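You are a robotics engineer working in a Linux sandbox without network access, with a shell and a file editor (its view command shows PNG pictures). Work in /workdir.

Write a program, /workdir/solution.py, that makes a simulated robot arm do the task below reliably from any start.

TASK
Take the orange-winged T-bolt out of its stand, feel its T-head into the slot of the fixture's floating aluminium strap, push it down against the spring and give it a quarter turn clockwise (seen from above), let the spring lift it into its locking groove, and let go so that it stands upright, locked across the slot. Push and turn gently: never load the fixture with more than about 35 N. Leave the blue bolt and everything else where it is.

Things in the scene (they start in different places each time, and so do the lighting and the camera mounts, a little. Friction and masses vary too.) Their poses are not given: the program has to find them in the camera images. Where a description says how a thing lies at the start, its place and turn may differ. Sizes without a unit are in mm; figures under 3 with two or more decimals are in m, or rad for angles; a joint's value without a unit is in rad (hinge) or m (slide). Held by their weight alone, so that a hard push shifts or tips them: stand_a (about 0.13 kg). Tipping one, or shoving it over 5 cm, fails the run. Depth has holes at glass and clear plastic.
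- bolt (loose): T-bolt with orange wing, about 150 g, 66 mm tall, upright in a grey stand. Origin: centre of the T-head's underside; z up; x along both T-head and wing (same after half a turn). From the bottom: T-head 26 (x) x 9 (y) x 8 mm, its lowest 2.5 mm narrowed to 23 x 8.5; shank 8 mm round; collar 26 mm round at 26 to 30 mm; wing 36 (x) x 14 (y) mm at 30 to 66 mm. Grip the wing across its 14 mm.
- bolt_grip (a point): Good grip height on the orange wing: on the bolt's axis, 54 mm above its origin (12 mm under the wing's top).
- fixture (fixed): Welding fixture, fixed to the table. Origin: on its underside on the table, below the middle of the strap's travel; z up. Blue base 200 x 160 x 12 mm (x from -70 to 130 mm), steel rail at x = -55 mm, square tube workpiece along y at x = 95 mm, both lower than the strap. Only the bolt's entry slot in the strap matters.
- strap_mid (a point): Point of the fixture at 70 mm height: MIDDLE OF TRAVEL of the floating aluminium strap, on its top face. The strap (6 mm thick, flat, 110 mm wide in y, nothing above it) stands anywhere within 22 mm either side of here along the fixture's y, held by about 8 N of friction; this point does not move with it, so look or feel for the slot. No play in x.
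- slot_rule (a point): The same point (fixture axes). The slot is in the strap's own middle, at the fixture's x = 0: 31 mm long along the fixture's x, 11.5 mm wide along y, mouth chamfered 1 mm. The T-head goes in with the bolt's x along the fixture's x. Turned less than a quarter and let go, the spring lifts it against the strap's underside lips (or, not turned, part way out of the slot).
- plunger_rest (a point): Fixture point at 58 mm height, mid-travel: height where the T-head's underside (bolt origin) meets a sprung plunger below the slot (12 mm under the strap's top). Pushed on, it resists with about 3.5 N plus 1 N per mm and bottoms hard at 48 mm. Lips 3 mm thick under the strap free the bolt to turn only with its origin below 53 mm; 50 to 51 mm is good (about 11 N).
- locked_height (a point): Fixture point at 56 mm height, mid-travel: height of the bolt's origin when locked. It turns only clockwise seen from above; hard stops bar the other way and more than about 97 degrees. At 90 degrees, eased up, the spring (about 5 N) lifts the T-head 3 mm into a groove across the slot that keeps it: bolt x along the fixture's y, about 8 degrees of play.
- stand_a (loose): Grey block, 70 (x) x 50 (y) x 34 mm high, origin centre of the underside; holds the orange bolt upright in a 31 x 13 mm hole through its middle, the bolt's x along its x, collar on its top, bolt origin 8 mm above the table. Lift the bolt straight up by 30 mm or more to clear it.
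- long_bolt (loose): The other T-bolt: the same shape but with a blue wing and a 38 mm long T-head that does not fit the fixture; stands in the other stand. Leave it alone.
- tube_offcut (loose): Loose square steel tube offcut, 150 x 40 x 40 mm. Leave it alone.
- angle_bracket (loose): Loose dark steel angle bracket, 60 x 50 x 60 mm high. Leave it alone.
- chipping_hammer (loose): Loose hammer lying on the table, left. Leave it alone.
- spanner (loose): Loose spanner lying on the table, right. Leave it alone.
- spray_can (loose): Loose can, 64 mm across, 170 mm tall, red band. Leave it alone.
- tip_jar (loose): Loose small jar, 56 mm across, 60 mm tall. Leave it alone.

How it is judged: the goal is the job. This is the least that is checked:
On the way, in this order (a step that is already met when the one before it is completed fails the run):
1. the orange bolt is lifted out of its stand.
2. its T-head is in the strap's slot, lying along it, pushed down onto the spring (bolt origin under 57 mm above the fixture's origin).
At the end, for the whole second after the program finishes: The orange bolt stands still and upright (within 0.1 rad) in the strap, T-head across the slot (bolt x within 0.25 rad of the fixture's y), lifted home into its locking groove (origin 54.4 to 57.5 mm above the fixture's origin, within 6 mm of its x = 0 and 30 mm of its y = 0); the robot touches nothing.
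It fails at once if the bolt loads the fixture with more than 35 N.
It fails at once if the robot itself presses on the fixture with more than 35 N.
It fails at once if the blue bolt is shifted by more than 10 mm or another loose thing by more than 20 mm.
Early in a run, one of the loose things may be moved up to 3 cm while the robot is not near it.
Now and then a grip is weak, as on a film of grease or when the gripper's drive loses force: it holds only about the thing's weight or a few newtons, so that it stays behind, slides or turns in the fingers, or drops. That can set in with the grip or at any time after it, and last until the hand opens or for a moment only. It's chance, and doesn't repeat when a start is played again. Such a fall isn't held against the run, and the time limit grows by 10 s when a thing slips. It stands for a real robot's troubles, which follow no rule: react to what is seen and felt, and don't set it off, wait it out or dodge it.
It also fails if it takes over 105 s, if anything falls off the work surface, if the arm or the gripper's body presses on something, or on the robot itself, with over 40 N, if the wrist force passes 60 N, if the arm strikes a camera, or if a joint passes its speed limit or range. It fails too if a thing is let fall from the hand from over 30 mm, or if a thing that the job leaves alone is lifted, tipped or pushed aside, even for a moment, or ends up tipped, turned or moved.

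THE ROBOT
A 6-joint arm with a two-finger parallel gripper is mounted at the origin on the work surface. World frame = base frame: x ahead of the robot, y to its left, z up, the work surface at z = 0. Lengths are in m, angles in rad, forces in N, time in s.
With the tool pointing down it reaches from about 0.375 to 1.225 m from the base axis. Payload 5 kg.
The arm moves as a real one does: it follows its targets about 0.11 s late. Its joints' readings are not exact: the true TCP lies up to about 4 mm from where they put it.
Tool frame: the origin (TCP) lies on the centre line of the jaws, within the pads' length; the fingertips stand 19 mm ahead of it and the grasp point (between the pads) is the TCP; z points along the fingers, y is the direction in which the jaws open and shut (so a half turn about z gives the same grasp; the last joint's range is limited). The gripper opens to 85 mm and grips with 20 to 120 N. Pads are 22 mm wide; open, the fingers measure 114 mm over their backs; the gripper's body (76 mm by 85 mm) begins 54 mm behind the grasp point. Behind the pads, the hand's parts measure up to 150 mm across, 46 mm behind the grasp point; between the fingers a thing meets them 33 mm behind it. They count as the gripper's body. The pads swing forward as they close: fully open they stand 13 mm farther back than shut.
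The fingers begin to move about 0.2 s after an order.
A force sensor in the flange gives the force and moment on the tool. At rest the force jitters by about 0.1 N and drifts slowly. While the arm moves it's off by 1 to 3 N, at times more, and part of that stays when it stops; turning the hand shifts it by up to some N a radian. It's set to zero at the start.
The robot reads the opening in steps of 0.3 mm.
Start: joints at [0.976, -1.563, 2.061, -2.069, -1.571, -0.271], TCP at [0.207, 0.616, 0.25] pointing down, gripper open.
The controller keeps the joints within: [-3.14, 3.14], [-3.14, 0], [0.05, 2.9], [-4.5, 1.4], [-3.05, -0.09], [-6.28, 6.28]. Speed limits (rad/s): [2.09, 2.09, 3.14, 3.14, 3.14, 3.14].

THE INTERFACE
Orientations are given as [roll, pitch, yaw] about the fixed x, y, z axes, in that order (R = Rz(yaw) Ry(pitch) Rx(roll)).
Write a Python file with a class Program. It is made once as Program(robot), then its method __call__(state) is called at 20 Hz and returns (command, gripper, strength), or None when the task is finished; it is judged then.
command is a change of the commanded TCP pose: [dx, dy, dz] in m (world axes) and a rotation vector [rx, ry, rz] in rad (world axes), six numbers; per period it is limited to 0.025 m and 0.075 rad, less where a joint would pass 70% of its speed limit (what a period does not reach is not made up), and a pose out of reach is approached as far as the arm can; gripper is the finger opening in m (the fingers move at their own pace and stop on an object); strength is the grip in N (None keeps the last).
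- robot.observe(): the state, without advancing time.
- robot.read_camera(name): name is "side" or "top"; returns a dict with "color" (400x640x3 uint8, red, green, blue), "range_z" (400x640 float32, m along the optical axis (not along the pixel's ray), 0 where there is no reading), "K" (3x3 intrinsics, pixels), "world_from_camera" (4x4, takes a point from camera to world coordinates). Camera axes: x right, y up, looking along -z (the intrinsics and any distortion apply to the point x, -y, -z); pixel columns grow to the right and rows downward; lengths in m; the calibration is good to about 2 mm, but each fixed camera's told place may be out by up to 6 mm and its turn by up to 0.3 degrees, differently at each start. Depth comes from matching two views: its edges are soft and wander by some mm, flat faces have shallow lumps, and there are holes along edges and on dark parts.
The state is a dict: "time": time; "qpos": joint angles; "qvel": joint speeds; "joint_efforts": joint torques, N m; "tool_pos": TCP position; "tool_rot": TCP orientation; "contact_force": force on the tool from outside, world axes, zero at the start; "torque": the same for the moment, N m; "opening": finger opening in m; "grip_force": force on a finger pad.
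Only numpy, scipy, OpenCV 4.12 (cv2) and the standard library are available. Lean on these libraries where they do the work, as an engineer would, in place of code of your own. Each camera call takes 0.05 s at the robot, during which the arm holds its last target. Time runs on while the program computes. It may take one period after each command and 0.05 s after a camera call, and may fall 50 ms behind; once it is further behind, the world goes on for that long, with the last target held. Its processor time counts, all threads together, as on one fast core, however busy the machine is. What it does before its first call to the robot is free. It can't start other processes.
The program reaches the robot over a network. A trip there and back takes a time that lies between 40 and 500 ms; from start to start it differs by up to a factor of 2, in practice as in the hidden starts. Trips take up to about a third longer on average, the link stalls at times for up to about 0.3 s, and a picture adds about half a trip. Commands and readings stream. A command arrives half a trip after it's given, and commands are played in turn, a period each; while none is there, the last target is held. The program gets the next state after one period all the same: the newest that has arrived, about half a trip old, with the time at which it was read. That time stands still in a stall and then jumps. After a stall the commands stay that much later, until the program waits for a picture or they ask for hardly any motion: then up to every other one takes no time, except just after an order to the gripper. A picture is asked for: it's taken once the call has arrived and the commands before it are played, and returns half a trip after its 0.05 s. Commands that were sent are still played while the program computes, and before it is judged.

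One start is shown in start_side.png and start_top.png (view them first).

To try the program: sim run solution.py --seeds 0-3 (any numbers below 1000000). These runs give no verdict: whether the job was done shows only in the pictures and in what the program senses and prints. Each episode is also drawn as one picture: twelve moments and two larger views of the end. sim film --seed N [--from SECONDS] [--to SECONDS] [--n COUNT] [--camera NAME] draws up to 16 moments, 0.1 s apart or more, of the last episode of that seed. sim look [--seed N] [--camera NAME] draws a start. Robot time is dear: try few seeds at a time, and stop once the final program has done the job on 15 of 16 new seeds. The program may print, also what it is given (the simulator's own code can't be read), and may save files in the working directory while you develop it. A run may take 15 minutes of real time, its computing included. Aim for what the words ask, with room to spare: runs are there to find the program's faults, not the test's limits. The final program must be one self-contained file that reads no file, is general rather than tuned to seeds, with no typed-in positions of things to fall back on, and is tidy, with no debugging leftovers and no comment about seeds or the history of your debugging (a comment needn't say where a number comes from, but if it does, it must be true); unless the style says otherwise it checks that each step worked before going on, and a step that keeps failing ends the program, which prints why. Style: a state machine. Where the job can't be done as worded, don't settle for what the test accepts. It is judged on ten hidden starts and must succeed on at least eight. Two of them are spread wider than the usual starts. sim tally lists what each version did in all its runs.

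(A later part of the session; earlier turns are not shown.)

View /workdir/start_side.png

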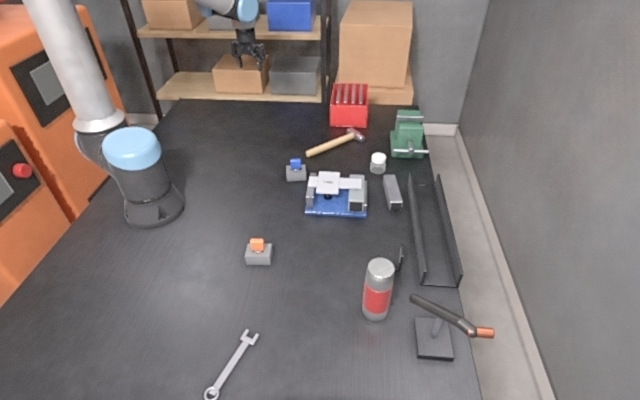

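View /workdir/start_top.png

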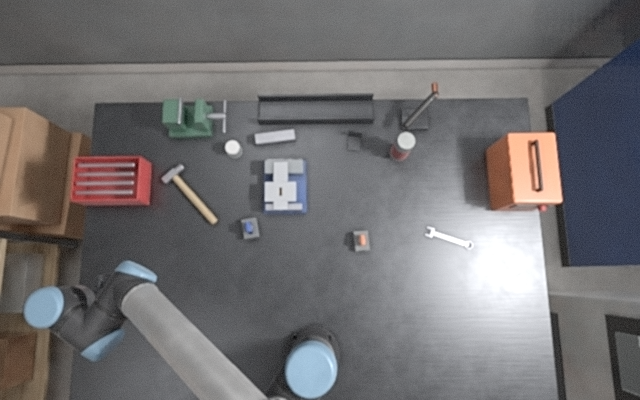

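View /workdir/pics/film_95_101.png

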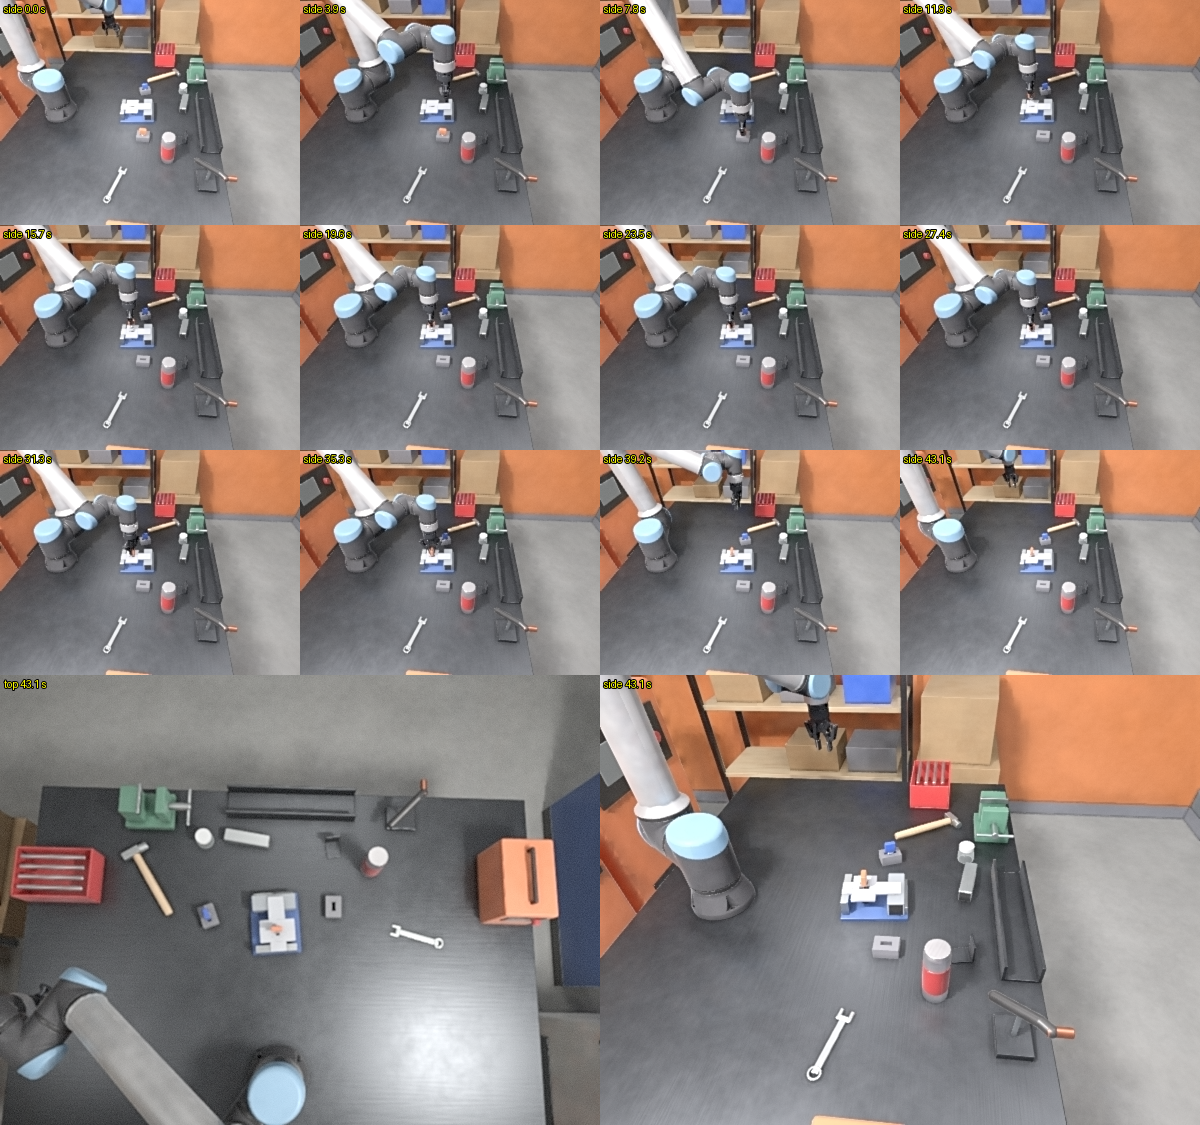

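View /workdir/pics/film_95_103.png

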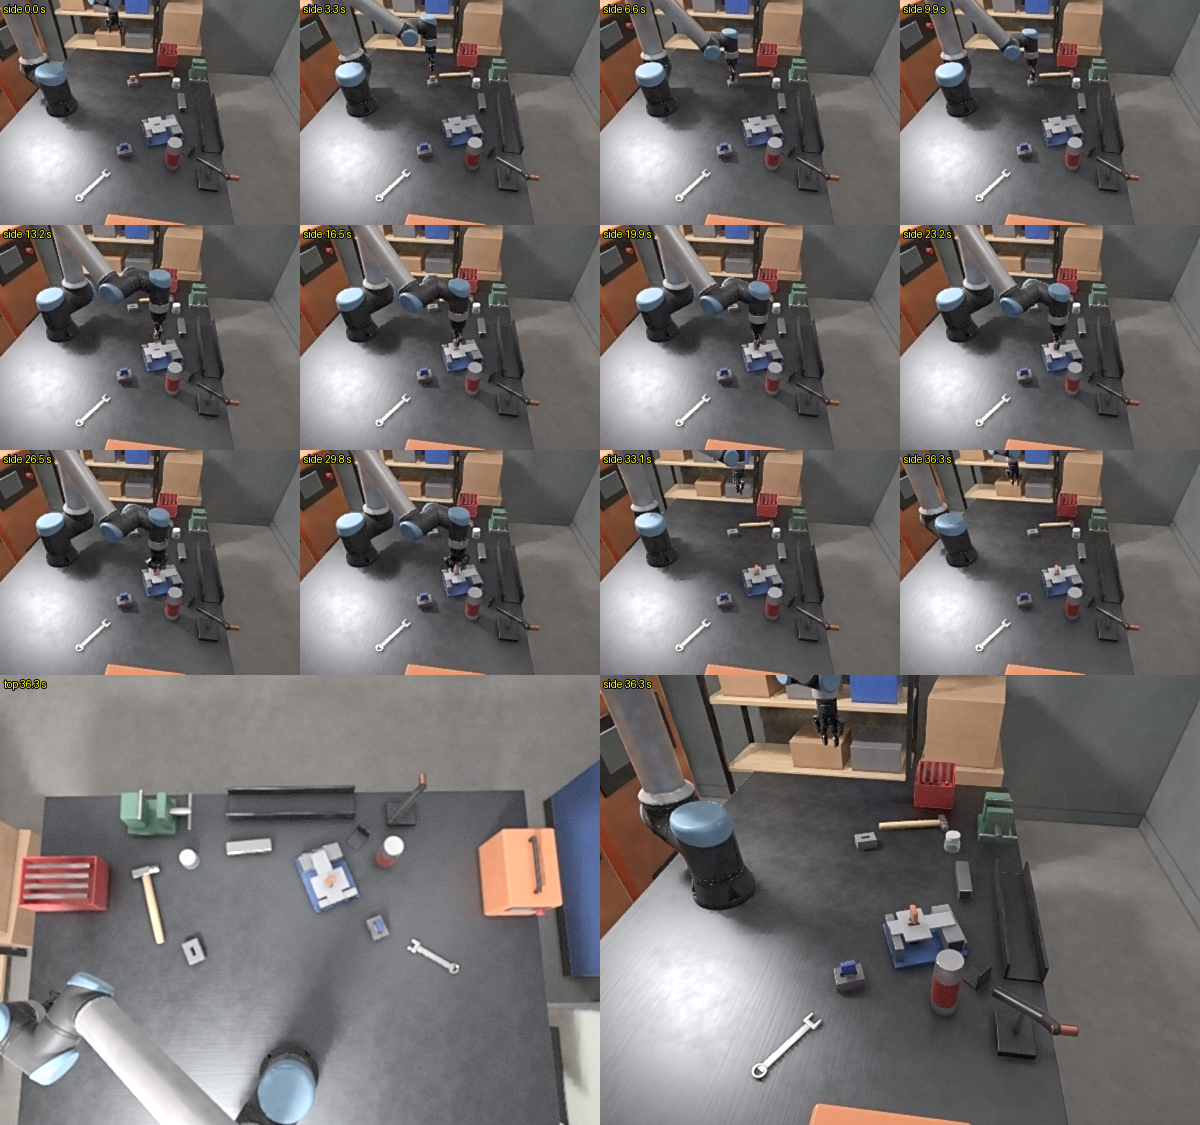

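```bash
cd /workdir && sim run solution.py --seeds 104-107
```

```text
seed 104: ran (60.04 s, 0.24 s of it while the program computed)
  peaks (forces smoothed over 0.04 s; joint_speed as a share of its limit): {'wrist_N': 13.96, 'joint_speed': 0.35}
  printed:
      0.0 s  survey
      0.7 s  approach
      4.4 s  grasp
      6.7 s  lift
      8.1 s  carry
     11.2 s  insert
     17.5 s    the head is held up
     17.5 s  search
     20.8 s  insert
     24.7 s  push
     26.8 s    the bolt has slid in the hand
     26.8 s  set_down
     29.2 s  withdraw
     33.5 s  survey
     34.7 s  approach
     39.3 s  grasp
     41.5 s  insert
     42.3 s  push
     44.9 s  turn
     49.2 s  seat
     51.9 s  withdraw
     57.2 s  survey
    The bolt stands locked across the slot.
seed 105: ran (39.75 s, 0.12 s of it while the program computed)
  peaks (forces smoothed over 0.04 s; joint_speed as a share of its limit): {'wrist_N': 13.6, 'joint_speed': 0.34}
  printed:
      0.0 s  survey
      0.6 s  approach
      6.0 s  grasp
      8.1 s  lift
      9.4 s  carry
     12.9 s  insert
     15.6 s    the head is held up
     15.6 s  search
     20.7 s  insert
     24.2 s  push
     26.3 s  turn
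     30.3 s  seat
     32.7 s  withdraw
     37.4 s  survey
    The bolt stands locked across the slot.
seed 106: ran (59.97 s, 0.2 s of it while the program computed)
  peaks (forces smoothed over 0.04 s; joint_speed as a share of its limit): {'wrist_N': 14.41, 'joint_speed': 0.33}
  printed:
      0.0 s  survey
      0.8 s  approach
      4.7 s  grasp
      6.9 s  lift
      8.3 s  carry
     11.8 s  insert
     15.1 s    the head is held up
     15.1 s  search
     19.4 s  insert
     23.2 s  push
     25.9 s    the bolt has slid in the hand
     25.9 s  set_down
     28.8 s  withdraw
     33.0 s  survey
     34.2 s  approach
     38.8 s  grasp
     41.2 s  insert
     42.2 s  push
     45.1 s  turn
     49.3 s  seat
     52.5 s  withdraw
     57.3 s  survey
    The bolt stands locked across the slot.
seed 107: ran (37.43 s, 0.12 s of it while the program computed)
  peaks (forces smoothed over 0.04 s; joint_speed as a share of its limit): {'wrist_N': 10.83, 'joint_speed': 0.34}
  printed:
      0.0 s  survey
      0.8 s  approach
      7.2 s  grasp
      9.4 s  lift
     10.7 s  carry
     14.8 s  insert
     20.8 s  push
     23.3 s  turn
     27.4 s  seat
     30.1 s  withdraw
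     34.6 s  survey
    The bolt stands locked across the slot.
seed 104 drawn, picture: /workdir/pics/film_99_104.png
seed 105 drawn, picture: /workdir/pics/film_99_105.png
seed 106 drawn, picture: /workdir/pics/film_99_106.png
seed 107 drawn, picture: /workdir/pics/film_99_107.png
4 run
```

```bash
cd /workdir && cat dev/tail.py dev/lg.py && cat solution.py dev/tail.py > dev/run.py && ls -t data | head -3 && sim run dev/run.py --seeds 104,106; ls -t data | head
```

```text

import pickle as _pk, os as _os
np.set_printoptions(precision=4,suppress=True,linewidth=200)
class _Rec:
    def __init__(s,r,o): s.r=r; s.o=o
    def observe(s): return s.r.observe()
    def read_camera(s,n):
        c=s.r.read_camera(n); s.o.pics.append((s.o.tag,n,c,s.r.observe())); return c
_Base=Program
class Program(_Base):
    def __init__(s,robot):
        s.log=[];s.pics=[];s.tag=''; s.saved=False
        super().__init__(_Rec(robot,s))
    def enter(s,st):
        s.tag=st.__name__ if st else 'end'; super().enter(st)
    def save(s):
        if s.saved: return
        s.saved=True
        n='/workdir/data/run_%d.pkl'%(s.pics[0][2]['world_from_camera'][0,3]*1e6)
        _pk.dump((s.log,s.pics),open(n,'wb')); print(n)
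    def hook(s,st): pass
    def __call__(s,st):
        if s.arm: s.hook(st)
        try: r=super().__call__(st)
        except Exception: s.save(); raise
        a=s.arm
        s.log.append(dict(tag=s.tag,st=st,target=a.target.copy(),yaw=a.yaw,press=a.press,side=a.side,twist=a.twist))
        if r is None or st['time']>103: s.save()
        return r
import pickle,sys,numpy as np
from scipy.spatial.transform import Rotation as R
np.set_printoptions(precision=2,suppress=True,linewidth=200,floatmode='fixed')
log,pics=pickle.load(open(sys.argv[1],'rb')); t0,t1,k=float(sys.argv[2]),float(sys.argv[3]),int(sys.argv[4])
for e in log[::k]:
    st=e['st']
    if t0<=st['time']<=t1:
        print('%-8s %.2f'%(e['tag'],st['time']),st['tool_pos']*1e3,(e['target']-st['tool_pos'])*1e3,'yaw %.3f %.3f'%(st['tool_rot'][2],e['yaw']),'P %.1f'%e['press'],e['side'][:2],'tw %.2f'%e['twist'],'o %.1f g %.0f'%(st['opening']*1e3,st['grip_force']))
run_267323.pkl
run_299037.pkl
run_289810.pkl
seed 104: ran (73.58 s, 0.38 s of it while the program computed)
  peaks (forces smoothed over 0.04 s; joint_speed as a share of its limit): {'wrist_N': 15.52, 'joint_speed': 0.35}
  printed:
      0.0 s  survey
      0.7 s  approach
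      4.5 s  grasp
      6.7 s  lift
      8.1 s  carry
     11.2 s  insert
     13.5 s    the head is held up
     13.5 s  search
     16.8 s  insert
     20.9 s  push
     23.4 s    the bolt has slid in the hand
     23.4 s  set_down
     26.2 s  withdraw
     30.5 s  survey
     31.7 s  approach
     36.2 s  grasp
     38.5 s  insert
     39.3 s  push
     41.8 s  turn
     44.0 s    the grip has weakened
     44.0 s  set_down
     44.3 s  withdraw
     48.6 s  survey
     49.8 s  approach
     54.5 s  grasp
     56.8 s  insert
     59.2 s  push
     60.2 s  turn
     63.2 s  seat
     65.8 s  withdraw
     70.8 s  survey
    The bolt stands locked across the slot.
    /workdir/data/run_268102.pkl
seed 106: ran (40.87 s, 0.23 s of it while the program computed)
  peaks (forces smoothed over 0.04 s; joint_speed as a share of its limit): {'wrist_N': 13.72, 'joint_speed': 0.31}
  printed:
      0.0 s  survey
      0.8 s  approach
      4.8 s  grasp
      7.0 s  lift
      8.4 s  carry
     12.0 s  insert
     15.2 s    the head is held up
     15.2 s  search
     19.7 s  insert
     23.5 s  push
     26.0 s  turn
     30.6 s  seat
     33.3 s  withdraw
     38.1 s  survey
    The bolt stands locked across the slot.
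    /workdir/data/run_284821.pkl
seed 104 drawn, picture: /workdir/pics/film_101_104.png
seed 106 drawn, picture: /workdir/pics/film_101_106.png
2 run
run_268102.pkl
run_284821.pkl
run_267323.pkl
run_299037.pkl
run_289810.pkl
run_294454.pkl
drops
run_282910.pkl
run_253033.pkl
run_264519.pkl
```

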